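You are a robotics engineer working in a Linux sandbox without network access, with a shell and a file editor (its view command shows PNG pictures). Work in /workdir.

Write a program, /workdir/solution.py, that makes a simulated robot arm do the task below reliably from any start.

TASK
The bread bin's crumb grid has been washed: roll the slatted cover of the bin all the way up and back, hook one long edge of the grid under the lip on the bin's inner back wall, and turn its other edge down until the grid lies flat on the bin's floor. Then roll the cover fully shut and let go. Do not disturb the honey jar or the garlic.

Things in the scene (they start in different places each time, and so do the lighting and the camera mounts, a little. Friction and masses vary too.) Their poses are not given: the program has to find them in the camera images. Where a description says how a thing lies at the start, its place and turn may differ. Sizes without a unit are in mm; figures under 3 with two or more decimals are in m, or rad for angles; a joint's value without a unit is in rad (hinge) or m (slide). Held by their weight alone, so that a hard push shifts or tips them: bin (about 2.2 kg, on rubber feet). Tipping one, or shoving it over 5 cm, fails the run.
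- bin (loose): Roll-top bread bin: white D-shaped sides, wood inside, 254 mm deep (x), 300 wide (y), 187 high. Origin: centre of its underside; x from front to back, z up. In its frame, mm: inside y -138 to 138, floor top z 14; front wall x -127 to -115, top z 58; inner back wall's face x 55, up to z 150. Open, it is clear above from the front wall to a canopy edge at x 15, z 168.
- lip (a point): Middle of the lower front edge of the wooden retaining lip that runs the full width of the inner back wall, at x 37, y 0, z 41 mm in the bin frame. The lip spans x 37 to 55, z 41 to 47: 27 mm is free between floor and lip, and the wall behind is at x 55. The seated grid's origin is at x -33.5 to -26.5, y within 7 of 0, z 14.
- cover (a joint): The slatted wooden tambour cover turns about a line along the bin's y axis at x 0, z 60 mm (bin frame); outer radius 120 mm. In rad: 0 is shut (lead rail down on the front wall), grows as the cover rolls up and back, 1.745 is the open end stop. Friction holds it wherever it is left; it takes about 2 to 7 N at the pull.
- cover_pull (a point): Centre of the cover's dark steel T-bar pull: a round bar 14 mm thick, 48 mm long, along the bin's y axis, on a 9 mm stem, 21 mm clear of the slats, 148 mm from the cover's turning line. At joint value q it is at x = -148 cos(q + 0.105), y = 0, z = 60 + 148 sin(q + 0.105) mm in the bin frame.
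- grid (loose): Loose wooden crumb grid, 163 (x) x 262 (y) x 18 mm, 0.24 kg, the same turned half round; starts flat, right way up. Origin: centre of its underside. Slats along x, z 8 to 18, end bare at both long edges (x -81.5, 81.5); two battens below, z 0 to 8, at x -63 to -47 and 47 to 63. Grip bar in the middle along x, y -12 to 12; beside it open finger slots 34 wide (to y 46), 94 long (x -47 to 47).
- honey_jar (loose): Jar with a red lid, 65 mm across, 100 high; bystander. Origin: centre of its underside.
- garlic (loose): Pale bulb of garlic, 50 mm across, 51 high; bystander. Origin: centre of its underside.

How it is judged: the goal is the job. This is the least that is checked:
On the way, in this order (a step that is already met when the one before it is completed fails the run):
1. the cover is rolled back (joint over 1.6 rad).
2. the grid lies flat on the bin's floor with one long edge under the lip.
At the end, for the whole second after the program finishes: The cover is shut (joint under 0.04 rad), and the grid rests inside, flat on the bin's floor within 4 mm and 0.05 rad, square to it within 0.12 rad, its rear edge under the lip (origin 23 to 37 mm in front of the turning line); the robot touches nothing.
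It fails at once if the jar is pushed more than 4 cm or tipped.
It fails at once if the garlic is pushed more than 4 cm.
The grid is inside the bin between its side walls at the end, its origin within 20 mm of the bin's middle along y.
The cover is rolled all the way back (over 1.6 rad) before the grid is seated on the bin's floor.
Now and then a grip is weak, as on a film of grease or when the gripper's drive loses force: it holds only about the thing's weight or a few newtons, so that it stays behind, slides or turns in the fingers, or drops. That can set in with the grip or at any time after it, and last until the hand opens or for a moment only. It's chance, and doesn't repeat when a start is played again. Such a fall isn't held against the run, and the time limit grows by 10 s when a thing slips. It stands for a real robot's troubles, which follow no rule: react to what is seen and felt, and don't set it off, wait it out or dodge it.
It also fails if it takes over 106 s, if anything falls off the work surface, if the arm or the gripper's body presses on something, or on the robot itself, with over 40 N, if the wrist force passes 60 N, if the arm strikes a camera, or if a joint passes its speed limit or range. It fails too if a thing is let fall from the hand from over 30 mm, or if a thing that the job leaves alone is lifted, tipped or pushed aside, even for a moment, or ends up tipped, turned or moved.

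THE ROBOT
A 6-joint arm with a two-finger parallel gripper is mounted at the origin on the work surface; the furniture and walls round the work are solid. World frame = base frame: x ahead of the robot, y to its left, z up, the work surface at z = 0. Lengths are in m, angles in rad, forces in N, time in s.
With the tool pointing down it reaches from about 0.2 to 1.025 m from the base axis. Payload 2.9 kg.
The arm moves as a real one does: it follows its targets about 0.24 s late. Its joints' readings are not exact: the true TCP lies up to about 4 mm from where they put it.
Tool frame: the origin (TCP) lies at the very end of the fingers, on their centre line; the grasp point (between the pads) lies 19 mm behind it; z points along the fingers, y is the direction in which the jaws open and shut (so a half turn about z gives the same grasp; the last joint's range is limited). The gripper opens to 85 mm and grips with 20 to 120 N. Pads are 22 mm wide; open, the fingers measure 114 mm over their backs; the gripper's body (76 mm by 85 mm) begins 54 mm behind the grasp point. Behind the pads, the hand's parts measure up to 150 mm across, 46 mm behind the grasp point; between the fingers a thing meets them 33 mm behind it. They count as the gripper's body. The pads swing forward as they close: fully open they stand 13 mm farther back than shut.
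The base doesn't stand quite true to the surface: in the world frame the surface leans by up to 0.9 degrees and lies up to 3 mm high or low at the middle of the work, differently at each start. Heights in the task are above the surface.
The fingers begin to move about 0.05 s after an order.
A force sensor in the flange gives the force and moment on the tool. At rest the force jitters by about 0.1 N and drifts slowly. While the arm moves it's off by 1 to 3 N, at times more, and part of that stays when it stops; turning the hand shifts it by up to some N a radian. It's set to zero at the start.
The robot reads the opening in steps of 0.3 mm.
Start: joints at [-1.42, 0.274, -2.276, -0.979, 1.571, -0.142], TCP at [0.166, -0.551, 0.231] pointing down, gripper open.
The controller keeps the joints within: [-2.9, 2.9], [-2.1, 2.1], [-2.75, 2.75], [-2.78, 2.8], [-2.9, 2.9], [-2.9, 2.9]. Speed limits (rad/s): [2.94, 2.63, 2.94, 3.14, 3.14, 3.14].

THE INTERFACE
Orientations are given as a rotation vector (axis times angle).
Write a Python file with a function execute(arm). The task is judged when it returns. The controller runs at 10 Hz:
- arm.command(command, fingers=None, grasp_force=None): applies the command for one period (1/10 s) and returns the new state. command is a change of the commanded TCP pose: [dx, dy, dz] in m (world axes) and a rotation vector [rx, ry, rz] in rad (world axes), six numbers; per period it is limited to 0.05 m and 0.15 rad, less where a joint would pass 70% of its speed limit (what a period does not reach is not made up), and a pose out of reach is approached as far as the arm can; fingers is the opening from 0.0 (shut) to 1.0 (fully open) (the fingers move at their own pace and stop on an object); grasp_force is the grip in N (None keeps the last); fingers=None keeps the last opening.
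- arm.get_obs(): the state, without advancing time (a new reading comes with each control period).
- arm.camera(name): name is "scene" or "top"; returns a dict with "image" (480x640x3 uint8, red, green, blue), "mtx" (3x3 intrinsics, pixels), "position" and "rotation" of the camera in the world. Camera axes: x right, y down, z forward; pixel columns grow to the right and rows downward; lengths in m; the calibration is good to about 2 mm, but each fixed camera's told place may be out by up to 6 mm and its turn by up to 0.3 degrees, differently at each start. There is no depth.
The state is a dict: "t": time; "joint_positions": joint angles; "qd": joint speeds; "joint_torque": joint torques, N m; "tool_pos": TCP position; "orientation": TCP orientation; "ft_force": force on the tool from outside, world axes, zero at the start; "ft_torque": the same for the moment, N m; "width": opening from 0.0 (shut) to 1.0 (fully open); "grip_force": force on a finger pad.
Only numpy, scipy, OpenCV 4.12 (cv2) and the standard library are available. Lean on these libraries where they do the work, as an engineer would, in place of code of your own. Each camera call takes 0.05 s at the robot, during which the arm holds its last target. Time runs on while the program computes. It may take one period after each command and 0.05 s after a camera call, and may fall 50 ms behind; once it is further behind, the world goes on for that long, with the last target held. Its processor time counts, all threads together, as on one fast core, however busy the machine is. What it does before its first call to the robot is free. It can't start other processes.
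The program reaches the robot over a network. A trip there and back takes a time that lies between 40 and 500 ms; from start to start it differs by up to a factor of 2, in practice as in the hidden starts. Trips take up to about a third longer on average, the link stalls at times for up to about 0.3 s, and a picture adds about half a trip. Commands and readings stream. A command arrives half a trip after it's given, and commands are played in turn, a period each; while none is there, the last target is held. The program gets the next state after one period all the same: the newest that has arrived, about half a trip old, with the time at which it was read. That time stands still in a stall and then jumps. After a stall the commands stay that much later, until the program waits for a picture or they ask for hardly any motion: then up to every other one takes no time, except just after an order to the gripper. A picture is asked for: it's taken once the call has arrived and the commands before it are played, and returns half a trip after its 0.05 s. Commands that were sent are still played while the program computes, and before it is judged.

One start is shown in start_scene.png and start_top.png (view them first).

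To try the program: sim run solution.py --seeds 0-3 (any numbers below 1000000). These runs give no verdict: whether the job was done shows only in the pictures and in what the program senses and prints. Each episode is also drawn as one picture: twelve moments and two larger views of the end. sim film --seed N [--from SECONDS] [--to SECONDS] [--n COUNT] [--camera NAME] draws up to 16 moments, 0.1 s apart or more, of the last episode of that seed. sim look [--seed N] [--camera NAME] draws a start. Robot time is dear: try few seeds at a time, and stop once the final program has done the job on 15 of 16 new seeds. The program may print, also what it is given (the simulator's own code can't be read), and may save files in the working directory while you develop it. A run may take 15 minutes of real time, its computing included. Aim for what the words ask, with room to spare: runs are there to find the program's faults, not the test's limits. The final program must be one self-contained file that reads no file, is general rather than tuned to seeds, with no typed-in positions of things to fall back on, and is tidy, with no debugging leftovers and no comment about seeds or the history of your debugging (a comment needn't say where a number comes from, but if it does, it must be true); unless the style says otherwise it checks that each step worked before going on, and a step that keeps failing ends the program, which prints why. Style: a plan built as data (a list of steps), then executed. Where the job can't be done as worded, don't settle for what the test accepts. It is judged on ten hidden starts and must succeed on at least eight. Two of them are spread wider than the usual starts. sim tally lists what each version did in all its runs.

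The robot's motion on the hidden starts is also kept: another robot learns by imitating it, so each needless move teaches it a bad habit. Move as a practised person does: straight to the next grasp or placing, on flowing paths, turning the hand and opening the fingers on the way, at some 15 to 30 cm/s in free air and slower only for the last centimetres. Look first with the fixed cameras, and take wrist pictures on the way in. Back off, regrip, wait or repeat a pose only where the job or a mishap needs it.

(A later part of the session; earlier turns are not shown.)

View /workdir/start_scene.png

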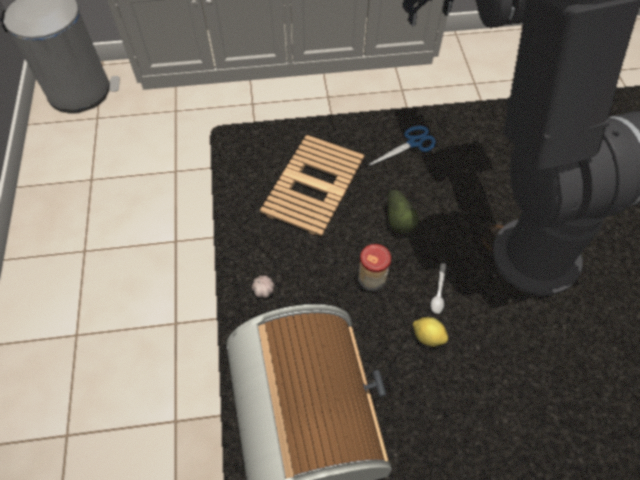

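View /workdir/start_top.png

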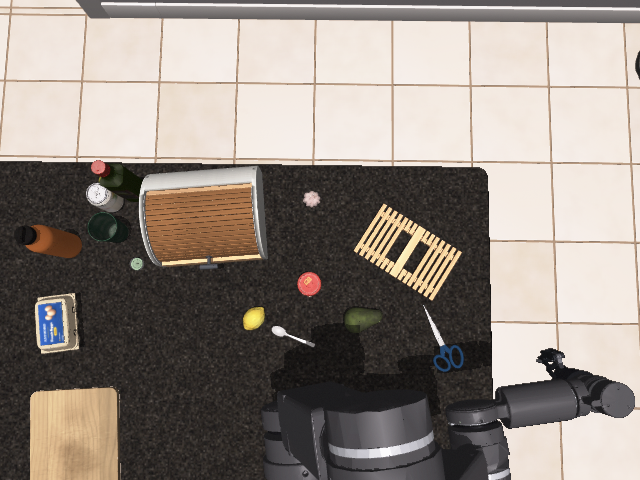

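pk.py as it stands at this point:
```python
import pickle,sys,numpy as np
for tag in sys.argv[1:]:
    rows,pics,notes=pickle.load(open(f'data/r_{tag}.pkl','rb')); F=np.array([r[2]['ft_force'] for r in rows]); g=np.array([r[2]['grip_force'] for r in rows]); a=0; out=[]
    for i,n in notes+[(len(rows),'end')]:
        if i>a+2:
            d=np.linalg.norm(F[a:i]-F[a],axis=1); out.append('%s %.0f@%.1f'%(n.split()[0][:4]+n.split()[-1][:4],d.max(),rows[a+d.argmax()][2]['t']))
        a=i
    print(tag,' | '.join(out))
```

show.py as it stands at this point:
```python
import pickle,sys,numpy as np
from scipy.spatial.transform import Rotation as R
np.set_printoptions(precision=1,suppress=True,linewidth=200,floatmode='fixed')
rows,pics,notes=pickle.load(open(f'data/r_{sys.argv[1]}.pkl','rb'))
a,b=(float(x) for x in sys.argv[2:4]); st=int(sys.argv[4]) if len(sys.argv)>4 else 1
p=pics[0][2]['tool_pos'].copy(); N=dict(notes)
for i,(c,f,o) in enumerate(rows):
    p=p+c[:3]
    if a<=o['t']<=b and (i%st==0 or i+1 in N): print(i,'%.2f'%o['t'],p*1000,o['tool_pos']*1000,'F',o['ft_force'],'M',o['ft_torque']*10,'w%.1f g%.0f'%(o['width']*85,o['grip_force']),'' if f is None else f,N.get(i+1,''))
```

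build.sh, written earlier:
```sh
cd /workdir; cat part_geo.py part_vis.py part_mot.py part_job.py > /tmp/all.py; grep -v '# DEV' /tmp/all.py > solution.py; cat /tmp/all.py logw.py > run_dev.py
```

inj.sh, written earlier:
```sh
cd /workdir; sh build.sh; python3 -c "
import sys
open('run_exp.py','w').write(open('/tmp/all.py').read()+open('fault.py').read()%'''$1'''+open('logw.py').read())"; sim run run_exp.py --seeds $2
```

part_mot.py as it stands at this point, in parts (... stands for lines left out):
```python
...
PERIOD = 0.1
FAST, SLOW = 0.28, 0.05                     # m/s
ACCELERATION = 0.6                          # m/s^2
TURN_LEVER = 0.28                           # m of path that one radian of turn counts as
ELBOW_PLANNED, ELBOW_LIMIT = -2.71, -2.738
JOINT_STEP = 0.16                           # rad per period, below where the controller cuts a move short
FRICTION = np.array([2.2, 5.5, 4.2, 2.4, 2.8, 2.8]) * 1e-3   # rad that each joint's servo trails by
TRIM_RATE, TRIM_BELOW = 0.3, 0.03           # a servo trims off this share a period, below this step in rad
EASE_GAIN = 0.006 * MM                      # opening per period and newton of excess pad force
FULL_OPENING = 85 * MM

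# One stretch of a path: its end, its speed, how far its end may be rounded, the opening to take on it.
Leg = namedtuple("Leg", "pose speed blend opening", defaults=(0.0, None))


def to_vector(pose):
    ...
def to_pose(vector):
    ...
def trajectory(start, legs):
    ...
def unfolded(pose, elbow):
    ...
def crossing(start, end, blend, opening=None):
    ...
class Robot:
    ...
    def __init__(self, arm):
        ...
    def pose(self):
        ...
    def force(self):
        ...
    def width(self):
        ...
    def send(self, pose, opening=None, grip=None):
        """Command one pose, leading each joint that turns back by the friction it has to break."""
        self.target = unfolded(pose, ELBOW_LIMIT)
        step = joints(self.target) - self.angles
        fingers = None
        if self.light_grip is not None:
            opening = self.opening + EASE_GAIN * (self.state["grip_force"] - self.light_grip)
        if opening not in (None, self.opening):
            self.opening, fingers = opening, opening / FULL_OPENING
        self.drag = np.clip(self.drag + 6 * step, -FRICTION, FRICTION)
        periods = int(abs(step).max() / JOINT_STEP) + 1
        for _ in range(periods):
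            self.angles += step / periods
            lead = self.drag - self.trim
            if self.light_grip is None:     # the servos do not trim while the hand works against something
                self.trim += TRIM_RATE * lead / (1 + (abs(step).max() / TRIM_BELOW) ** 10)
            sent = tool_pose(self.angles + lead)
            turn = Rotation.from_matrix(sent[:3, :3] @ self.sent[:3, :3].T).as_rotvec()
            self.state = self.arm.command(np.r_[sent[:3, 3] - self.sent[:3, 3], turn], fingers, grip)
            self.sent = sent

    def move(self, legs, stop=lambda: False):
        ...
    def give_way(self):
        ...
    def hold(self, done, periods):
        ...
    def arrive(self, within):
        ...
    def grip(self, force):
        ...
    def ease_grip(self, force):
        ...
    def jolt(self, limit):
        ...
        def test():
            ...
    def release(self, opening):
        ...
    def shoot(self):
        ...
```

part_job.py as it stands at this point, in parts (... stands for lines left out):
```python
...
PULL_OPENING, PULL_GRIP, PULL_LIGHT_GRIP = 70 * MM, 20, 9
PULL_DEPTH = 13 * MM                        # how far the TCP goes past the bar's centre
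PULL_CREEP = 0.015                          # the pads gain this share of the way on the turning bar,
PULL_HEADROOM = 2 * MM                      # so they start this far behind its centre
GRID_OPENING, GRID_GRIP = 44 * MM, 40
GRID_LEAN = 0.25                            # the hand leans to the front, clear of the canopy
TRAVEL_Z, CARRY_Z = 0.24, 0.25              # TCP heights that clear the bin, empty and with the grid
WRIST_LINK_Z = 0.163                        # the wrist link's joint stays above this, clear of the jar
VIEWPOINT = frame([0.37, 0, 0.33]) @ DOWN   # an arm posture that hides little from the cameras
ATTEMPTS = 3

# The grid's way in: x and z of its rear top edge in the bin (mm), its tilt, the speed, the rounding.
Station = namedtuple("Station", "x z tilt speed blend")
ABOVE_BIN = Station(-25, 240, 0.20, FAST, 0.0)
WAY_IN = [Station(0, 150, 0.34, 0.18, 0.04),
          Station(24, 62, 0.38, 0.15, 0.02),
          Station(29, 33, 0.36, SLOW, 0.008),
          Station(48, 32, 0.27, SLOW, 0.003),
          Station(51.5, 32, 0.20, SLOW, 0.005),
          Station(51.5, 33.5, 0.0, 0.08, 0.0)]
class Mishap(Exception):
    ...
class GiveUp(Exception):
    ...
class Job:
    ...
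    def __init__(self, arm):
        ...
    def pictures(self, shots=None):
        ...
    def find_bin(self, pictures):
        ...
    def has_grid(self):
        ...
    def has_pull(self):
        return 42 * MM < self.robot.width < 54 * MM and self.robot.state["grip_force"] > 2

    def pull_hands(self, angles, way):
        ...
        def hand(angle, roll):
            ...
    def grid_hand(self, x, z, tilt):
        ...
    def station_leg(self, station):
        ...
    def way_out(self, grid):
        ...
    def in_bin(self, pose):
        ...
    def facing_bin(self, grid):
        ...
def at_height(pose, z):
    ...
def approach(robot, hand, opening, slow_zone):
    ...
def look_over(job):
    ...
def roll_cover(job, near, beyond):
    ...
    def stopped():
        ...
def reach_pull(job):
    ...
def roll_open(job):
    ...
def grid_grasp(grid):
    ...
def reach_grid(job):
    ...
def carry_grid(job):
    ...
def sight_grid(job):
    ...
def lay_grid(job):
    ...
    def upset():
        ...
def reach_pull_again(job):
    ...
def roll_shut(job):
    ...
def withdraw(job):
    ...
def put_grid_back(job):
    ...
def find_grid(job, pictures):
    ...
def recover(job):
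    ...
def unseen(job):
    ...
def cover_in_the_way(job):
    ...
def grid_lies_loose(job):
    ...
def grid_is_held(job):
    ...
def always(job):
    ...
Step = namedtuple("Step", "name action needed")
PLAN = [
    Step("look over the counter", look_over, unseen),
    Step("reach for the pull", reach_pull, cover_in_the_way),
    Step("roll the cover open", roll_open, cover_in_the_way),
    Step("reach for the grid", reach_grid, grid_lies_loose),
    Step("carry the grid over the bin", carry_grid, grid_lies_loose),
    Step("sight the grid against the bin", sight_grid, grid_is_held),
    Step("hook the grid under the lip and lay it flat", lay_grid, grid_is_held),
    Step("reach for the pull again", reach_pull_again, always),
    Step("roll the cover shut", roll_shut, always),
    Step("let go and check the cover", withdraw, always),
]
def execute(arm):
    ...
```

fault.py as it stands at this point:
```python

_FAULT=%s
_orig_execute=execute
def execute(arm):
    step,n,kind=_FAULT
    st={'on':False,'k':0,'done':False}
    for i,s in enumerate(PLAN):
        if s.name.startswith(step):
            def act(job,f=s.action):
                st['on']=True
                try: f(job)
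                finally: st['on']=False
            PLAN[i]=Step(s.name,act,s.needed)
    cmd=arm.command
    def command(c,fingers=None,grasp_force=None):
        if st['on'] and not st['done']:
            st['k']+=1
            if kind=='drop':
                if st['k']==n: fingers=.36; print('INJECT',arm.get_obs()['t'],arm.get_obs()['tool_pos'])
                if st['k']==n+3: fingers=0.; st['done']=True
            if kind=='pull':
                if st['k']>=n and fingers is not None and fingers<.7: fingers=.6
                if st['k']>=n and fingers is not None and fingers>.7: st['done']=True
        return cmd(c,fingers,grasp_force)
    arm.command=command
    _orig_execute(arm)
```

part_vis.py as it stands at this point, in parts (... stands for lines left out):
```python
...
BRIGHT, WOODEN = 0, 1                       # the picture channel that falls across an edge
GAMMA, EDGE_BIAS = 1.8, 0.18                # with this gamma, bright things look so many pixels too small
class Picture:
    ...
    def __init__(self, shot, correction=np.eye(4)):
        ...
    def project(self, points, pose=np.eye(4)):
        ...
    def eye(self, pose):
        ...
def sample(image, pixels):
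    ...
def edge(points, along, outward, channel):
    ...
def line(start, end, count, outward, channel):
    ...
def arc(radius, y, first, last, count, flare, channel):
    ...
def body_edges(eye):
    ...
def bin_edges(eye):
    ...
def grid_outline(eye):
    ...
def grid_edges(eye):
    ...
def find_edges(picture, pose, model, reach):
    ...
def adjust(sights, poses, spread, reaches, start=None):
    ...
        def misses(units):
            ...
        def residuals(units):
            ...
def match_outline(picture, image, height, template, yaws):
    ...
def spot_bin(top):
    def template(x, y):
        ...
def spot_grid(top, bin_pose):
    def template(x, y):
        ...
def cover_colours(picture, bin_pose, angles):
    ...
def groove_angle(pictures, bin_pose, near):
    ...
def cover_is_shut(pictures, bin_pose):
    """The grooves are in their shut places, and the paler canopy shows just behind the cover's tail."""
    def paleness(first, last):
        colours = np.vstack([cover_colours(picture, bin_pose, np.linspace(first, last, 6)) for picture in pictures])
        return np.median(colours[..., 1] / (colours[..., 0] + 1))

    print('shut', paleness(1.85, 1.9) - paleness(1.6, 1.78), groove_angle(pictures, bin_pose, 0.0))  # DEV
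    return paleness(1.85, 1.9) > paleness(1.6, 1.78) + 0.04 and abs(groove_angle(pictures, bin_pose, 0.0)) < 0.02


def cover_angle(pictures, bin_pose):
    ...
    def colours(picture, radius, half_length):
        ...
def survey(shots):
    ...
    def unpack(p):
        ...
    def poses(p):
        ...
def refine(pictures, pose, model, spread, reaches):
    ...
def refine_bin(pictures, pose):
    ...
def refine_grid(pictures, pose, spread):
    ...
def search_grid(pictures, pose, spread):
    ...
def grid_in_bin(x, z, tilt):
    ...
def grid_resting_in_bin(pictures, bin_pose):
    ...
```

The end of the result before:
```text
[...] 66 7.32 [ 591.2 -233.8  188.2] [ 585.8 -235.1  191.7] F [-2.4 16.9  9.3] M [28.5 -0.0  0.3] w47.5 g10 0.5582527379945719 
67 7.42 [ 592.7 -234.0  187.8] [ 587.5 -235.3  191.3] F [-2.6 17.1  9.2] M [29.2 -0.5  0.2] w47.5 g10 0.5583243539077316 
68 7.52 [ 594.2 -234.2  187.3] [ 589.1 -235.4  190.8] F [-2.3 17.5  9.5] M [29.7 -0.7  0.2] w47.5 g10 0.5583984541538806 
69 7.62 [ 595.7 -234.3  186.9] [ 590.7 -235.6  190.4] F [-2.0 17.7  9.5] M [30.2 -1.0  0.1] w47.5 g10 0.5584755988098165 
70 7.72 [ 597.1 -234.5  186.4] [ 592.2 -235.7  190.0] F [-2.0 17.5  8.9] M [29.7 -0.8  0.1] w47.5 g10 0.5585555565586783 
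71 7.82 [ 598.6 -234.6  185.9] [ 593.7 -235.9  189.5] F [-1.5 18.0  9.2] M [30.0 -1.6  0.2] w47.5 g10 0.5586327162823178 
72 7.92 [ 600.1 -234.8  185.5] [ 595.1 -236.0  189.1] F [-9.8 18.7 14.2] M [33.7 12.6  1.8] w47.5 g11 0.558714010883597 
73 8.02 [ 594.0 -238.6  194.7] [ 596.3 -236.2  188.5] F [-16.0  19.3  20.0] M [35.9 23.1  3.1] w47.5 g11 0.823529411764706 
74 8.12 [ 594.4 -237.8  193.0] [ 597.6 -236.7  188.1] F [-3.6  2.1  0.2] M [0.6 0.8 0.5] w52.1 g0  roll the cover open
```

```bash
cd /workdir; python3 - <<'E'
s=open('part_mot.py').read()
s=s.replace('''EASE_GAIN * (self.state["grip_force"] - self.light_grip)''','''EASE_GAIN * min(self.state["grip_force"] - self.light_grip, EASE_LIMIT)''')
s=s.replace('''FULL_OPENING = 85''','''EASE_LIMIT = 2.5                            # N of excess that count, as the fingers answer late
FULL_OPENING = 85''')
open('part_mot.py','w').write(s)
s=open('part_job.py').read()
s=s.replace('''self.robot.state["grip_force"] > 2

    def pull''','''self.robot.state["grip_force"] > 0.5

    def pull''')
open('part_job.py','w').write(s)
import pickle
rows,_,_=pickle.load(open('data/r_3132800.pkl','rb')); print([round(r[2]['grip_force'],2) for r in rows[20:45]],[round(r[2]['grip_force'],2) for r in rows[280:290]])
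E
sh build.sh; sim run run_dev.py --seeds 7,10,11 | grep -v '^    \. '; python3 pk.py 3132800
```

```text
[0.0, 0.0, 0.0, 0.0, 0.0, 0.0, 0.0, 0.0, 0.0, 0.0, 0.0, 0.0, 0.0, 0.0, 0.0, 9.92, 25.36, 25.33, 25.26, 25.47, 5.35, 2.96, 2.78, 2.99, 3.14] [22.97, 23.45, 2.77, 0.54, 0.0, 0.0, 0.0, 0.0, 0.0, 0.0]
seed 7: ran (39.63 s, 0.47 s of it while the program computed)
  peaks (forces smoothed over 0.04 s; joint_speed as a share of its limit): {'wrist_N': 28.64, 'joint_speed': 0.45}
  printed:
    13.4 s, carry the grid over the bin: the grid slipped out of the fingers
    stayed 238
    18.1 s, carry the grid over the bin: the grid slipped out of the fingers
    stayed 240
    sight 201 [-0.4  2.8  0.5] [0.001 0.012 0.004]
    ways [131, 86, 81, 62, 69, 62, 57, 45, 43]
    shut 0.17382872 0.007458594023251558
    Done: the grid is seated and the cover is shut.
    TAG 3132800
seed 10: ran (30.8 s, 0.57 s of it while the program computed)
  peaks (forces smoothed over 0.04 s; joint_speed as a share of its limit): {'wrist_N': 25.99, 'joint_speed': 0.4}
  printed:
    sight 195 [ 3.2  2.5 -1.1] [ 0.001 -0.014 -0.006]
    ways [86, 56, 38, 41, 45, 39, 29, 33, 28]
    shut 0.12989509 0.0006179557451153211
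    Done: the grid is seated and the cover is shut.
    TAG 3256237
seed 11: ran (32.02 s, 0.72 s of it while the program computed)
  peaks (forces smoothed over 0.04 s; joint_speed as a share of its limit): {'wrist_N': 29.56, 'joint_speed': 0.44}
  printed:
    sight 202 [ 1.1 -3.2 -4. ] [ 0.003 -0.005 -0.011]
    ways [68, 47, 38, 36, 44, 30, 33, 20, 23]
    shut 0.14058632 0.016677909778392567
    Done: the grid is seated and the cover is shut.
    TAG 2911602
seed 7 drawn, picture: /workdir/pics/film_49_7.png
seed 10 drawn, picture: /workdir/pics/film_49_10.png
seed 11 drawn, picture: /workdir/pics/film_49_11.png
3 run
3132800 reacpull 4@3.4 | rollopen 25@7.7 | reacgrid 4@11.3 | reacgrid 5@12.8 | reacgrid 4@17.4 | carrbin 5@25.1 | sighbin 1@25.5 | hookflat 3@30.3 | reacagai 2@32.1 | rollshut 31@34.7 | letcove 1@37.5
```

```bash
cd /workdir; python3 show.py 3132800 12.2 14.2;echo;  python3 show.py 3132800 17 18.6; echo; python3 show.py 3132800 21 22.8; python3 show.py 2911602 29 31.5
```

```text
112 12.49 [549.6 277.8  10.3] [549.6 277.8  10.5] F [-0.2  0.6 -0.0] M [1.8 0.6 0.0] w43.9 g0 0.0 
113 12.59 [549.6 277.8  10.3] [549.8 277.8  10.6] F [-0.3  0.8 -0.5] M [ 1.8  0.6 -0.0] w39.3 g0  
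114 12.69 [549.6 277.8  10.3] [549.8 277.9  10.7] F [0.7 0.6 2.1] M [ 1.2 -1.3  0.5] w24.7 g0  
115 12.79 [549.6 277.8  10.3] [550.0 277.9  10.9] F [-2.1  1.2  4.3] M [ 0.8  3.5 -1.5] w22.9 g40  
116 12.89 [547.2 276.7  16.7] [549.9 278.0  10.8] F [ 1.0 -0.2  2.6] M [-1.2 -2.0  0.2] w22.9 g40  
117 12.99 [547.9 277.0  24.2] [549.7 278.4  10.7] F [0.2 0.2 0.4] M [ 0.3 -0.7 -0.1] w23.4 g18  
118 13.09 [548.3 277.2  37.9] [549.7 278.4  10.7] F [-0.3  0.6 -1.5] M [ 2.2  0.3 -0.1] w23.4 g16  
119 13.19 [548.3 277.1  58.0] [549.2 278.2  12.7] F [ 0.5  0.4 -2.5] M [ 2.3 -0.4  0.2] w23.4 g15  
120 13.29 [548.1 277.1  83.7] [547.9 277.9  20.6] F [ 0.9  0.5 -2.0] M [ 2.4 -0.1  0.3] w23.4 g11  
121 13.39 [548.0 277.1 111.0] [548.0 277.5  34.5] F [-1.1 -0.1 -1.0] M [ 1.7  0.7 -0.0] w15.4 g0  
122 13.49 [548.0 277.1 111.0] [548.5 277.5  52.9] F [ 0.1  0.1 -1.0] M [1.9 0.6 0.1] w0.5 g0 0.5176470588235293 
123 13.59 [549.4 277.7 113.8] [548.9 277.7  75.5] F [-0.1  0.2 -2.0] M [ 1.9  0.8 -0.0] w4.6 g0  
124 13.69 [552.9 279.3 123.5] [550.7 278.5  98.5] F [-0.5  0.1  0.4] M [1.6 0.6 0.0] w19.5 g0  
125 13.79 [552.0 278.8 135.6] [551.3 278.7 110.5] F [0.1 0.6 1.1] M [1.6 0.5 0.2] w34.4 g0  
126 13.89 [551.8 278.8 153.8] [549.5 277.9 113.1] F [-0.3  0.5 -1.0] M [1.8 0.6 0.1] w43.9 g0  
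127 13.99 [551.8 278.7 177.4] [547.4 277.0 116.9] F [-0.1  0.9 -1.9] M [ 2.1  0.7 -0.0] w43.9 g0  
128 14.09 [551.7 278.7 200.9] [546.9 276.4 127.6] F [-0.5  0.6 -1.0] M [1.9 0.6 0.0] w43.9 g0  
129 14.19 [551.6 278.7 219.2] [547.6 276.5 144.3] F [-0.4  0.2  0.0] M [1.8 0.6 0.0] w43.9 g0  

149 17.07 [545.0 277.6   9.8] [545.1 277.5  10.1] F [-0.4  0.5 -0.3] M [1.7 0.6 0.1] w43.9 g0 0.0 
150 17.17 [545.0 277.6   9.8] [545.3 277.4  10.2] F [-0.3  0.3 -0.3] M [1.7 0.7 0.1] w39.3 g0  
151 17.27 [545.0 277.6   9.8] [545.3 277.4  10.1] F [0.8 0.5 1.1] M [ 1.5 -1.1  0.3] w24.7 g0  
152 17.37 [545.0 277.6   9.8] [545.5 277.5  10.3] F [-1.6  1.3  3.2] M [ 1.8  2.8 -0.7] w22.9 g40  
153 17.47 [542.6 276.5  16.1] [545.5 277.5  10.3] F [-0.4  1.5  0.7] M [3.4 0.6 0.2] w22.9 g40  
154 17.57 [543.3 276.8  23.7] [545.5 277.5  10.3] F [ 0.0  0.4 -1.0] M [1.8 0.2 0.0] w23.6 g8  
155 17.67 [543.7 277.0  37.3] [545.5 277.5  10.3] F [-0.2  0.5 -1.3] M [2.1 0.7 0.1] w23.6 g6  
156 17.77 [543.6 276.9  57.3] [544.9 277.2  12.1] F [ 0.6  1.0 -1.7] M [ 2.4 -0.5  0.3] w23.6 g6  
157 17.87 [543.5 276.9  83.0] [543.7 276.7  19.9] F [ 0.2  0.8 -2.3] M [ 2.3 -0.4  0.4] w23.6 g5  
158 17.97 [543.4 276.8 110.3] [543.6 276.6  33.8] F [ 0.8  0.4 -0.7] M [1.9 0.7 0.1] w17.2 g0  
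159 18.07 [547.8 278.4 140.6] [543.9 276.8  52.0] F [ 0.2  0.6 -0.7] M [2.0 0.6 0.1] w1.3 g0  
160 18.17 [547.8 278.4 140.6] [544.3 276.9  74.6] F [ 0.0  1.2 -1.2] M [1.9 0.8 0.0] w0.0 g0 0.5176470588235293 
161 18.27 [546.9 278.1 141.9] [545.1 277.3 100.7] F [0.6 0.2 0.1] M [1.9 0.6 0.1] w4.6 g0  
162 18.37 [546.3 277.9 148.7] [546.1 277.7 124.5] F [-1.0  1.2  0.9] M [1.6 0.6 0.1] w19.5 g0  
163 18.47 [545.9 277.8 160.9] [545.7 277.6 136.1] F [-0.8  0.9  0.7] M [1.7 0.8 0.1] w34.4 g0  
164 18.57 [545.9 277.8 178.8] [544.8 277.1 139.3] F [-0.7  0.7 -0.7] M [ 1.8  0.7 -0.0] w43.9 g0  

185 21.09 [541.1 276.2   9.1] [540.0 275.1  24.6] F [-0.6  0.7 -0.6] M [ 1.8  0.7 -0.0] w43.9 g0  reach for the grid
186 21.61 [541.0 276.1   9.8] [541.2 275.8  10.2] F [-0.1  0.7 -0.1] M [1.8 0.6 0.1] w43.9 g0 0.0 
187 21.71 [541.0 276.1   9.8] [541.4 275.9  10.2] F [-0.2  0.6 -0.1] M [1.8 0.5 0.2] w39.3 g0  
188 21.81 [541.0 276.1   9.8] [541.4 275.9  10.2] F [1.3 0.5 2.0] M [ 1.6 -3.6  0.9] w24.7 g1  
189 21.91 [541.0 276.1   9.8] [541.5 275.9  10.4] F [-1.9  1.4  3.6] M [ 1.0  3.4 -0.6] w22.9 g40  
190 22.01 [538.6 275.0  16.1] [541.5 275.9  10.4] F [-1.9  1.4  3.7] M [ 0.8  3.3 -0.6] w22.9 g40  
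191 22.11 [539.3 275.3  23.6] [541.5 275.9  10.4] F [-1.9  1.3  3.9] M [ 0.8  3.3 -0.6] w22.9 g40  
192 22.21 [539.7 275.5  37.2] [541.5 275.9  10.4] F [-1.5  1.2  2.2] M [ 1.5  3.0 -0.5] w22.9 g40  
193 22.31 [539.6 275.5  57.1] [540.7 275.6  11.9] F [-0.0  0.5 -3.2] M [3.4 1.1 0.1] w22.9 g39  
194 22.41 [539.5 275.4  82.6] [539.5 275.0  19.6] F [ 0.6  0.5 -3.4] M [3.3 1.2 0.1] w22.9 g39  
195 22.51 [539.4 275.4 109.8] [539.4 275.0  33.5] F [-0.5  0.5 -3.1] M [3.2 1.3 0.1] w22.9 g39  
196 22.61 [543.7 277.0 140.0] [539.8 275.2  51.6] F [-0.1 -0.2 -2.7] M [3.3 1.1 0.1] w22.9 g39  
197 22.71 [543.8 273.5 167.1] [540.2 275.3  74.1] F [ 0.3  0.5 -3.7] M [ 3.1  1.1 -0.0] w22.9 g39  
262 29.02 [349.2 262.7  47.2] [347.1 259.3  53.8] F [ 6.7 -4.9  2.7] M [-10.6  -8.1  -1.2] w47.8 g9 0.5625085741939987 
263 29.12 [349.1 262.7  46.3] [347.2 259.4  52.8] F [ -0.5 -10.8  22.3] M [-27.3   4.6  -1.2] w47.8 g11 0.5625123523630836 
264 29.23 [348.0 261.1  56.4] [347.1 259.4  51.5] F [  1.6 -12.2  25.1] M [-30.7   1.3  -0.3] w47.8 g11 0.823529411764706 
265 29.32 [347.9 260.8  55.7] [346.7 259.2  49.9] F [ 3.9 -4.9  7.9] M [-12.8  -2.3   0.6] w48.5 g3  
266 29.43 [347.6 260.4  54.8] [346.0 259.2  48.5] F [2.8 1.6 0.7] M [ 0.6 -0.2  0.1] w62.1 g0  roll the cover shut
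267 29.52 [347.5 260.1  57.1] [346.3 259.7  49.6] F [2.7 1.0 0.4] M [0.6 0.0 0.1] w69.8 g0  
268 29.62 [347.4 259.9  65.2] [347.2 260.3  52.4] F [2.8 1.3 0.1] M [0.6 0.0 0.1] w70.1 g0  
269 29.73 [347.3 259.8  79.5] [348.1 260.8  54.8] F [2.7 1.3 0.3] M [ 0.6 -0.0  0.1] w70.1 g0  
270 29.82 [349.4 260.9  98.7] [348.0 260.8  56.3] F [ 3.0  1.5 -0.1] M [0.6 0.2 0.1] w70.1 g0  
271 29.93 [351.7 262.2 114.0] [347.7 260.6  60.9] F [ 2.7  1.6 -0.3] M [ 0.6 -0.1  0.1] w70.1 g0  
272 30.02 [351.7 262.2 122.7] [347.3 260.4  70.6] F [ 2.1  1.6 -0.5] M [0.6 0.2 0.2] w70.1 g0  
273 30.12 [351.7 262.2 125.6] [348.1 260.8  85.6] F [2.8 1.5 0.2] M [ 0.7 -0.0  0.1] w70.1 g0  let go and check the cover
```

```bash
cd /workdir; sed -i 's/^ATTEMPTS = 3/ATTEMPTS = 5/' part_job.py; sh inj.sh '("carry",20,"drop")' 10 | grep -v '^    \. '; sh inj.sh '("hook",12,"drop")' 11 | grep -v '^    \. '
```

```text
seed 10: ran (37.56 s, 0.59 s of it while the program computed)
  peaks (forces smoothed over 0.04 s; joint_speed as a share of its limit): {'wrist_N': 27.57, 'joint_speed': 0.51}
  printed:
    INJECT 14.6833 [ 0.5070533  -0.17510831  0.23577381]
    15.0 s, carry the grid over the bin: the grid slipped out of the fingers
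    found (269, False) [   9.4 -332.6   -0.6] [-0.54  -0.004 -0.002]
    sight 189 [ 3.6  2.2 -2.2] [-0.001 -0.009 -0.004]
    ways [86, 50, 37, 41, 45, 40, 32, 30, 25]
    shut 0.12967944 0.0007259288823935995
    Done: the grid is seated and the cover is shut.
    TAG 3256237
seed 10 drawn, picture: /workdir/pics/film_50_10.png
1 run
seed 11: ran (48.28 s, 2.03 s of it while the program computed)
  peaks (forces smoothed over 0.04 s; joint_speed as a share of its limit): {'wrist_N': 29.56, 'joint_speed': 0.44}
  printed:
    14.2 s, carry the grid over the bin: the grid slipped out of the fingers
    stayed 237
    sight 179 [ 2.3 -4.1 -5.6] [ 0.006 -0.016 -0.01 ]
    INJECT 23.2667 [0.41273249 0.24836943 0.15940696]
    23.6 s, hook the grid under the lip and lay it flat: the grid slipped out of the fingers
    found (11, False) [-323.3  -96.2    3.3] [ 1.247 -0.009 -0.013]
    ways [63, 63, 95, 101, 125, 108, 99, 91, 74]
    found (125, False) [-50.5   1.1  31.6] [0.006 0.295 0.004]
    found (13, False) [-321.9  -93.    -3.1] [ 1.252 -0.23   0.066]
    found (140, False) [-48.    0.6  33.5] [-0.001  0.231  0.002]
    sight 202 [ 2.8 -2.8 -1.2] [ 0.003 -0.019 -0.01 ]
    ways [63, 55, 45, 40, 38, 33, 34, 21, 23]
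    shut 0.14316732 0.016619996037549094
    Done: the grid is seated and the cover is shut.
    TAG 2911602
seed 11 drawn, picture: /workdir/pics/film_51_11.png
1 run
```

View /workdir/pics/film_51_11.png

```bash
cd /workdir; python3 pk.py 2911602; python3 show.py 2911602 27 42 2; sim tally | tail -4
```

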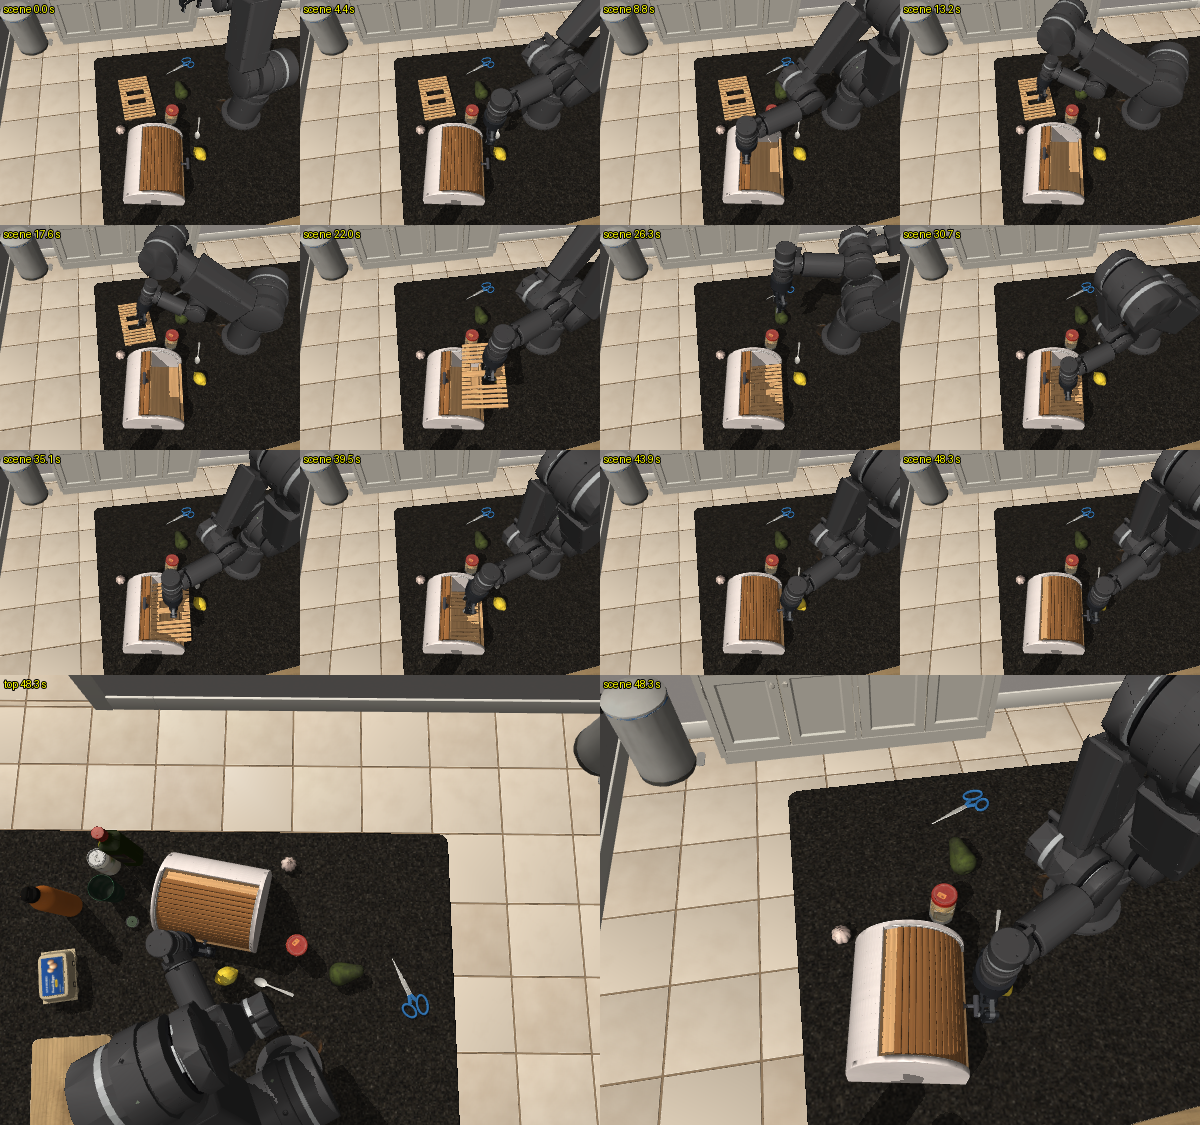

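```text
2911602 reacpull 4@4.8 | rollopen 27@9.3 | reacgrid 3@12.1 | reacgrid 2@13.8 | carrbin 3@19.1 | sighbin 1@21.5 | reacgrid 4@29.2 | carrbin 13@31.4 | sighbin 1@33.2 | hookflat 3@38.3 | reacagai 3@40.3 | rollshut 24@45.4 | letcove 1@46.0
230 27.82 [369.4   4.3 322.8] [369.9  -0.6 331.1] F [2.9 1.6 0.1] M [0.0 0.1 0.1] w43.9 g0  
232 28.02 [374.9  23.3 317.1] [369.9  -0.6 331.1] F [2.7 1.5 0.0] M [-0.0  0.0 -0.0] w43.9 g0  
234 28.23 [386.4  64.0 302.0] [372.1   6.0 328.3] F [2.6 0.6 0.9] M [-0.3  0.1  0.0] w43.9 g0  
236 28.43 [404.2 112.8 288.1] [378.5  30.3 317.0] F [ 2.6  0.7 -0.3] M [-0.2  0.1  0.1] w43.9 g0  
238 28.62 [418.1 161.5 269.5] [391.0  70.3 302.6] F [ 2.2  1.2 -0.3] M [-0.1 -0.1 -0.0] w43.9 g0  
240 28.82 [430.6 205.5 241.2] [403.3 116.5 283.3] F [2.2 0.6 0.3] M [-0.0 -0.2  0.1] w43.9 g0  
242 29.02 [434.2 232.9 193.2] [418.4 163.6 264.6] F [3.3 1.4 0.2] M [ 0.1 -0.1  0.0] w43.9 g0  
244 29.23 [436.1 240.7 140.0] [430.7 204.5 233.9] F [3.8 1.6 1.4] M [ 0.3 -0.3  0.0] w43.9 g0  
246 29.43 [435.8 240.6  88.8] [440.1 230.5 189.7] F [3.8 1.6 0.2] M [ 0.4 -0.5 -0.0] w43.9 g0  
248 29.62 [440.4 242.2  59.0] [440.2 237.9 135.3] F [ 3.6  1.3 -0.6] M [ 0.2 -0.2  0.1] w43.9 g0  
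250 29.82 [440.2 241.8  47.2] [439.7 238.8  87.3] F [3.9 1.6 0.3] M [ 0.0 -0.4  0.1] w43.9 g0  
252 30.02 [440.1 241.2  38.2] [437.6 238.2  58.3] F [ 2.5  1.2 -0.2] M [ 0.2 -0.3  0.0] w43.9 g0  
253 30.12 [440.1 241.1  35.6] [437.0 238.1  51.2] F [2.7 0.8 0.1] M [-0.1 -0.2  0.1] w43.9 g0  reach for the grid
254 30.74 [440.1 240.7  36.1] [440.2 240.8  36.8] F [3.1 1.1 0.3] M [ 0.1 -0.2  0.1] w43.9 g0 0.0 
256 30.94 [440.1 240.7  36.1] [440.2 240.9  36.5] F [2.9 1.0 0.2] M [-0.0 -0.2  0.1] w28.2 g0  
258 31.14 [442.6 239.3  42.0] [440.3 241.0  36.6] F [ 3.6 -0.3  4.0] M [-2.4 -0.9 -1.2] w22.9 g41  
260 31.34 [440.5 239.5  46.3] [440.3 241.0  36.6] F [ 3.8 -0.2  4.9] M [-2.2 -1.5 -1.3] w22.9 g41  
262 31.54 [439.1 239.5  52.7] [438.1 240.2  37.5] F [ 3.3  1.4 -0.3] M [ 1.3 -2.7  0.1] w22.9 g40  
264 31.74 [431.1 239.4  69.7] [437.3 239.9  43.8] F [ 3.4  1.3 -2.1] M [-0.0 -0.7  0.0] w22.9 g40  
266 31.94 [422.8 240.5  99.6] [435.0 239.9  51.9] F [ 3.2  0.7 -3.2] M [-0.2 -0.8  0.1] w22.9 g40  
268 32.14 [412.9 242.3 132.3] [432.7 240.4  73.0] F [ 3.4  0.9 -2.1] M [ 0.1 -1.2  0.0] w22.9 g40  
270 32.34 [402.8 244.2 164.3] [425.5 241.4 103.7] F [ 2.7  0.3 -2.7] M [-0.2 -0.9 -0.0] w22.9 g40  
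272 32.54 [389.8 246.6 203.3] [415.8 243.8 136.4] F [ 3.2  1.2 -3.0] M [-0.2 -0.8  0.0] w22.9 g40  
274 32.74 [380.0 248.4 231.7] [405.3 245.9 170.4] F [ 2.9  1.3 -2.9] M [-0.0 -0.6  0.0] w22.9 g40  
276 32.94 [377.9 249.7 241.6] [393.1 248.5 207.5] F [ 2.9  1.3 -1.6] M [0.1 0.4 0.2] w22.9 g40  carry the grid over the bin
278 33.14 [379.3 250.6 242.0] [384.7 250.4 233.0] F [ 2.1  1.1 -1.5] M [0.4 0.8 0.1] w22.9 g40  
279 33.24 [379.8 250.8 242.1] [382.3 250.3 238.5] F [ 2.3  0.4 -1.9] M [0.2 1.0 0.1] w22.9 g40  sight the grid against the bin
280 33.91 [385.2 252.2 238.7] [379.9 250.5 242.5] F [ 2.5  0.8 -1.9] M [0.3 0.9 0.1] w22.9 g40 0.0 
282 34.11 [390.8 251.5 220.6] [379.9 250.5 242.6] F [ 2.5  0.9 -2.0] M [0.2 0.9 0.1] w22.9 g40  
284 34.31 [400.7 250.5 190.8] [381.7 251.4 236.0] F [ 1.5  1.5 -1.1] M [0.3 1.1 0.1] w22.9 g40  
286 34.51 [410.3 249.2 160.5] [391.4 251.0 214.5] F [ 2.3  1.0 -1.5] M [0.0 0.2 0.0] w22.9 g40  
288 34.71 [418.6 247.7 132.7] [400.8 249.7 185.8] F [ 2.6  1.6 -1.9] M [-0.0 -0.3  0.1] w22.9 g40  
290 34.91 [426.9 246.0 104.3] [410.1 248.4 156.8] F [ 3.5  0.2 -2.4] M [-0.1 -0.8  0.0] w22.9 g40  
292 35.11 [432.7 244.7  82.2] [418.5 246.9 128.6] F [ 3.8  1.6 -1.7] M [-0.3 -1.0  0.0] w22.9 g40  
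294 35.31 [434.1 243.1  72.8] [426.1 245.2 100.7] F [ 3.6  0.3 -2.4] M [-0.3 -1.4  0.1] w22.9 g40  
296 35.51 [434.8 243.2  63.5] [430.3 243.8  81.5] F [ 3.5  0.7 -2.6] M [-0.2 -1.3  0.1] w22.9 g40  
298 35.71 [436.3 243.1  54.4] [433.6 243.8  72.6] F [ 3.3  1.0 -2.1] M [-0.1 -1.2  0.0] w22.9 g40  
300 35.91 [437.5 242.9  48.4] [434.9 243.8  63.0] F [ 3.2  0.9 -1.7] M [-0.1 -1.0  0.1] w22.9 g40  
302 36.11 [441.7 241.4  45.4] [437.6 242.8  54.3] F [ 2.9  0.1 -2.3] M [-0.1 -0.9  0.1] w22.9 g40  
304 36.31 [449.9 240.9  43.6] [442.7 241.7  49.7] F [ 2.9  1.0 -2.2] M [-0.2 -0.7  0.2] w22.9 g40  
306 36.51 [451.8 239.9  40.5] [445.7 240.2  46.3] F [ 2.5  1.0 -2.3] M [-0.2 -0.2  0.0] w22.9 g40  
308 36.71 [453.2 239.6  37.6] [450.6 240.1  43.8] F [ 2.6  0.6 -1.8] M [-0.0 -0.2  0.1] w22.9 g40  
310 36.91 [453.9 239.5  34.1] [453.0 239.6  40.8] F [ 2.3  0.4 -1.9] M [-0.0  0.2  0.1] w22.9 g40  
312 37.11 [454.0 239.5  29.8] [454.6 239.3  38.2] F [ 2.4  0.9 -1.8] M [0.1 0.6 0.1] w22.9 g40  
314 37.31 [454.1 239.5  25.4] [455.6 239.3  34.7] F [ 2.1  1.2 -1.0] M [0.2 1.1 0.1] w22.9 g40  
316 37.51 [458.0 241.0  22.0] [455.4 239.2  29.9] F [ 1.8  0.8 -2.1] M [0.3 1.7 0.2] w22.9 g40  
318 37.71 [457.3 240.5  21.0] [455.6 239.3  25.5] F [ 1.5  1.4 -2.0] M [0.3 2.1 0.1] w22.9 g40  
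320 37.91 [456.5 240.0  20.8] [453.4 238.6  20.1] F [ 0.7  0.9 -1.4] M [0.4 2.9 0.0] w22.9 g40  
322 38.11 [456.1 239.7  20.7] [456.0 239.4  21.1] F [ 0.6  1.4 -1.7] M [0.5 2.6 0.1] w22.9 g40 0.5176470588235293 
324 38.31 [455.9 239.6  20.7] [457.0 239.6  22.6] F [1.1 1.4 0.3] M [0.3 1.6 0.1] w37.2 g0  hook the grid under the lip and lay it flat
326 38.51 [454.7 239.1  34.6] [456.4 239.4  21.5] F [0.9 1.5 0.7] M [0.2 1.5 0.1] w43.9 g0  
328 38.71 [454.6 239.1  68.5] [456.4 239.4  22.4] F [1.2 1.1 0.4] M [0.3 1.5 0.2] w43.9 g0  
330 38.91 [454.2 238.9 121.4] [454.5 238.6  39.1] F [ 1.4  1.4 -0.4] M [0.2 1.6 0.1] w43.9 g0  
332 39.11 [460.7 239.2 178.0] [455.0 238.8  75.9] F [1.7 0.2 0.7] M [0.2 1.6 0.1] w43.9 g0  
334 39.31 [464.9 238.3 204.9] [456.1 239.3 127.3] F [1.0 1.9 1.2] M [0.2 1.7 0.1] w43.9 g0  
336 39.51 [472.5 236.8 226.9] [458.2 239.4 176.0] F [1.6 1.9 0.9] M [0.3 1.6 0.1] w44.4 g0 0.823529411764706 
338 39.71 [496.1 232.2 244.2] [463.4 238.4 204.2] F [0.6 1.7 1.1] M [0.3 1.5 0.1] w69.8 g0  
340 39.91 [525.4 226.1 232.1] [473.4 235.9 224.5] F [-0.0  0.7  0.2] M [0.4 1.6 0.1] w70.1 g0  
342 40.11 [530.8 223.6 209.1] [499.0 232.1 235.7] F [ 2.3  2.4 -0.5] M [0.7 0.5 0.2] w70.1 g0  
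344 40.31 [531.0 223.8 190.6] [524.9 228.2 234.7] F [3.6 1.1 1.7] M [ 0.5 -0.4  0.2] w70.1 g0  
346 40.51 [532.0 224.5 184.5] [527.9 224.8 206.9] F [ 3.3  1.7 -0.5] M [ 0.5 -0.1  0.1] w70.1 g0  
347 41.12 [532.9 225.2 186.1] [532.3 224.2 185.9] F [2.8 1.4 0.7] M [ 0.6 -0.1  0.1] w70.1 g0 0.0 reach for the pull again
348 41.44 [532.9 225.2 186.1] [532.4 225.0 185.8] F [2.6 3.6 7.9] M [5.5 0.4 0.1] w47.2 g21  
350 41.64 [530.5 228.5 193.0] [532.4 225.0 185.8] F [2.4 3.4 7.6] M [ 4.8  0.0 -0.0] w47.2 g21 0.5578193966111035 
352 41.84 [512.6 231.7 196.3] [532.4 225.0 185.8] F [2.5 3.3 7.6] M [4.7 0.0 0.1] w47.2 g21 0.5581723377875741 
version 13, run_dev.py: 3 runs, on seeds 7,10-11; peak wrist force 30 N, highest fall 2 mm, largest shift of a thing to be left alone 0 mm
version 14, run_exp.py: 1 runs, on seeds 10; peak wrist force 28 N, highest fall 188 mm, largest shift of a thing to be left alone 4 mm
version 15, run_exp.py: 1 runs, on seeds 11; peak wrist force 30 N, highest fall 53 mm, largest shift of a thing to be left alone 0 mm
The program as it stands hasn't run.
```

```bash
cd /workdir; sed -i 's/abs(groove_angle(pictures, bin_pose, 0.0)) < 0.02/abs(groove_angle(pictures, bin_pose, 0.0)) < 0.028/' part_vis.py
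python3 - <<'E'
s=open('fault.py').read()
s=s.replace("                st['on']=True\n","""                st['on']=True
                if kind=='turn' and not st['done']: st['done']=True; job.held=None; raise Mishap('injected turn')
                if kind=='high' and not st['done']: st['done']=True; job.held=shift([0,0,.016])@job.held@shift([0,0,.032])
""")
open('fault.py','w').write(s)
E
sh inj.sh '("roll the cover open",14,"pull")' 12 | grep -v '^    \. '; sh inj.sh '("sight",0,"turn")' 13 | grep -v '^    \. ';  sh inj.sh '("hook",0,"high")' 16 | grep -v '^    \. '
```

```text
seed 12: ran (35.34 s, 1.1 s of it while the program computed)
  peaks (forces smoothed over 0.04 s; joint_speed as a share of its limit): {'wrist_N': 44.11, 'joint_speed': 0.43}
  printed:
    5.5 s, roll the cover open: the pull slipped out of the fingers
    found (296, False) [ 2.130e+01  4.334e+02 -1.000e-01] [ 0.438 -0.002  0.002]
    sight 205 [-0.6  3.  -1.2] [-0.001  0.005  0.002]
    ways [123, 86, 73, 66, 75, 70, 52, 44, 42]
    shut 0.14690036 0.00018599414822897373
    Done: the grid is seated and the cover is shut.
    TAG 2888911
seed 12 drawn, picture: /workdir/pics/film_52_12.png
1 run
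seed 13: ran (49.74 s, 0.63 s of it while the program computed)
  peaks (forces smoothed over 0.04 s; joint_speed as a share of its limit): {'wrist_N': 28.1, 'joint_speed': 0.37}
  printed:
    15.4 s, sight the grid against the bin: injected turn
    stayed 191
    27.5 s, carry the grid over the bin: the grid slipped out of the fingers
    stayed 187
    sight 192 [-0.9  4.1 -0.2] [ 0.003 -0.002  0.008]
    ways [113, 69, 73, 59, 53, 49, 38, 43, 44]
    shut 0.13919663 0.004914807765347672
    Done: the grid is seated and the cover is shut.
    TAG 3344288
seed 13 drawn, picture: /workdir/pics/film_53_13.png
1 run
seed 16: stopped at 19.26 s: the force at the wrist passed 60 N (19.26 s, 0.35 s of it while the program computed)
  peaks (forces smoothed over 0.04 s; joint_speed as a share of its limit): {'wrist_N': 60.66, 'joint_speed': 0.38}
  printed:
    sight 212 [0.6 4.4 1.1] [-0.001  0.01   0.016]
    19.1 s, hook the grid under the lip and lay it flat: the grid caught on the bin
    TAG 2991378
seed 16 drawn, picture: /workdir/pics/film_54_16.png
1 run
```

```bash
cd /workdir; python3 show.py 2991378 17.5 20; python3 pk.py 2888911 3344288; python3 show.py 2888911 5 7
```

View /workdir/pics/film_54_16.png

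```text
154 17.50 [ 425.7 -236.5  142.9] [ 407.8 -234.3  203.1] F [ 4.9  3.5 -1.9] M [ 1.3 -1.8  0.2] w22.9 g39  
155 17.60 [ 429.6 -237.0  128.9] [ 412.2 -235.3  187.2] F [ 4.2  4.1 -3.0] M [ 1.5 -2.1  0.1] w22.9 g39  
156 17.70 [ 433.5 -237.4  114.8] [ 416.7 -236.2  171.2] F [ 4.8  4.0 -2.9] M [ 1.5 -2.4  0.1] w22.9 g39  
157 17.80 [ 437.4 -237.7  100.6] [ 421.1 -236.9  155.5] F [ 4.2  3.4 -2.6] M [ 1.4 -2.4  0.0] w22.9 g39  
158 17.90 [ 441.2 -237.9   86.4] [ 425.1 -237.5  140.6] F [ 4.3  3.2 -2.6] M [ 1.5 -2.7  0.0] w22.9 g39  
159 17.99 [ 444.6 -238.2   73.3] [ 428.8 -238.0  127.5] F [ 3.7  2.4 -3.0] M [ 1.4 -2.7  0.1] w22.9 g39  
160 18.10 [ 446.4 -238.3   65.4] [ 433.0 -238.4  112.1] F [ 3.6  3.2 -2.9] M [ 1.4 -2.8 -0.0] w22.9 g39  
161 18.20 [ 447.8 -238.2   61.1] [ 436.8 -238.7   97.9] F [ 4.3  2.9 -3.1] M [ 1.4 -2.9 -0.0] w22.9 g39  
162 18.30 [ 449.1 -238.3   56.8] [ 440.2 -238.9   84.2] F [ 4.8  3.6 -3.3] M [ 1.5 -3.3 -0.0] w22.9 g39  
163 18.40 [ 449.7 -238.9   52.4] [ 442.7 -238.8   72.7] F [ 4.8  3.0 -2.6] M [ 1.3 -3.2  0.0] w22.9 g39  
164 18.50 [ 450.4 -239.3   47.9] [ 444.6 -238.8   65.0] F [ 3.9  3.5 -3.2] M [ 1.6 -3.1 -0.1] w22.9 g39  
165 18.60 [ 451.0 -239.7   43.3] [ 446.6 -239.2   60.7] F [ 4.3  3.0 -2.4] M [ 1.3 -3.0 -0.1] w22.9 g39  
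166 18.70 [ 452.3 -240.2   39.1] [ 448.4 -239.8   57.2] F [ 4.0  3.1 -2.5] M [ 1.5 -3.0  0.1] w22.9 g39  
167 18.80 [ 454.4 -240.8   36.0] [ 449.5 -240.2   52.9] F [ 4.0  3.0 -2.9] M [ 1.6 -3.0  0.0] w22.9 g39  
168 18.90 [ 456.9 -241.4   34.4] [ 450.2 -240.7   48.1] F [ 3.5  3.2 -2.9] M [ 1.7 -3.0 -0.1] w22.9 g39  
169 19.00 [ 459.6 -242.0   33.2] [ 451.6 -240.9   43.8] F [1.4 3.3 6.7] M [ 1.8 -1.6 -0.3] w22.9 g40  
170 19.10 [ 462.6 -242.1   32.0] [ 453.6 -241.2   40.3] F [-1.7  6.3 31.0] M [ 7.3  8.1 -0.9] w22.9 g43  
2888911 reacpull 3@2.5 | reacpull 18@4.2 | rollopen 23@11.4 | reacgrid 2@16.0 | carrbin 3@18.2 | sighbin 1@20.8 | hookflat 26@25.5 | reacagai 2@27.9 | rollshut 30@29.7 | letcove 1@33.6
3344288 reacpull 5@3.3 | rollopen 21@6.8 | reacgrid 2@7.7 | carrbin 12@11.7 | reacgrid 3@25.2 | reacgrid 13@26.7 | carrbin 11@31.3 | sighbin 1@35.2 | hookflat 2@40.2 | reacagai 3@42.0 | rollshut 24@44.9 | letcove 1@47.8
43 5.00 [ 432.5 -207.0  165.3] [ 405.8 -202.4  133.9] F [-1.5  3.2 -4.3] M [ 5.0  8.2 -2.0] w47.8 g14 0.5618992974238877 
44 5.10 [ 439.9 -207.9  171.9] [ 411.8 -203.2  141.8] F [-3.2  4.1 -3.6] M [ 8.0  8.6 -1.4] w47.8 g14 0.5620757680121229 
45 5.20 [ 447.8 -208.8  177.9] [ 418.3 -204.0  149.3] F [-2.7  5.0 -3.5] M [ 8.9  8.2 -1.4] w47.8 g14 0.5622522386003582 
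46 5.30 [ 456.0 -209.7  183.4] [ 425.2 -204.8  156.3] F [-3.2  5.4 -2.9] M [ 9.7  8.9 -0.6] w47.8 g14 0.6 
47 5.40 [ 464.5 -210.7  188.3] [ 432.7 -206.0  163.1] F [ 0.9 -0.6 -0.5] M [-0.7  1.0 -0.5] w50.6 g0 0.6 
48 5.50 [ 430.9 -208.8  162.8] [ 440.9 -207.9  169.9] F [ 1.2 -1.3 -0.7] M [-0.9  0.8 -0.4] w51.1 g0 0.823529411764706 
49 5.60 [ 430.9 -208.8  162.8] [ 449.0 -209.1  175.6] F [ 1.3 -1.4 -1.0] M [-0.7  0.5 -0.5] w55.7 g0  
50 5.70 [ 435.6 -211.5  172.7] [ 452.2 -210.9  178.5] F [ 2.6 -1.8 -0.6] M [-1.5  0.1 -0.6] w69.3 g0  
51 5.80 [ 434.7 -209.8  179.4] [ 445.1 -209.9  175.0] F [ 1.3 -1.3  0.7] M [-0.9  1.0 -0.5] w70.1 g0  
52 5.90 [ 434.5 -209.6  193.8] [ 435.7 -206.6  168.3] F [ 0.4 -0.7 -1.6] M [-0.6  1.6 -0.2] w70.1 g0  
53 6.00 [ 434.3 -209.5  214.0] [ 433.8 -207.6  168.4] F [ 1.9 -1.9  0.0] M [-1.6  0.7 -0.6] w70.1 g0  
54 6.10 [ 434.1 -204.1  234.1] [ 431.2 -206.1  172.4] F [ 1.3 -1.2 -0.5] M [-0.9  1.2 -0.5] w70.1 g0  
55 6.20 [ 431.0 -194.2  248.4] [ 431.2 -206.2  184.9] F [ 0.4 -1.0 -0.8] M [-1.0  1.1 -0.4] w70.1 g0  
56 6.30 [ 422.1 -174.1  254.5] [ 431.8 -206.6  202.7] F [ 0.7 -1.1 -0.9] M [-1.1  0.9 -0.6] w70.1 g0  
57 6.40 [ 415.2 -151.7  264.2] [ 431.5 -205.0  222.0] F [ 1.6 -2.3 -0.7] M [-1.4  0.8 -0.6] w70.1 g0  
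58 6.50 [ 408.1 -128.7  274.2] [ 429.4 -196.6  238.2] F [ 0.7 -2.4 -0.8] M [-1.1  0.9 -0.4] w70.1 g0  
59 6.60 [ 400.9 -105.6  284.1] [ 426.5 -182.9  252.0] F [ 1.7 -2.0 -0.3] M [-0.8  0.8 -0.7] w70.1 g0  
60 6.70 [393.8 -82.6 294.1] [ 419.9 -162.5  261.7] F [ 0.9 -1.7  0.4] M [-0.6  0.8 -0.7] w70.1 g0  
61 6.80 [386.7 -59.5 304.1] [ 412.4 -139.7  270.9] F [ 1.5 -0.4  0.1] M [-0.3  1.1 -0.6] w70.1 g0  
62 6.90 [383.4 -39.1 318.1] [ 405.6 -116.8  280.9] F [ 1.3 -0.2  0.2] M [-0.2  0.8 -0.6] w70.1 g0  
63 7.00 [378.1 -22.0 325.6] [398.8 -93.8 291.2] F [ 1.4 -0.8 -0.1] M [ 0.0  0.8 -0.7] w70.1 g0
```

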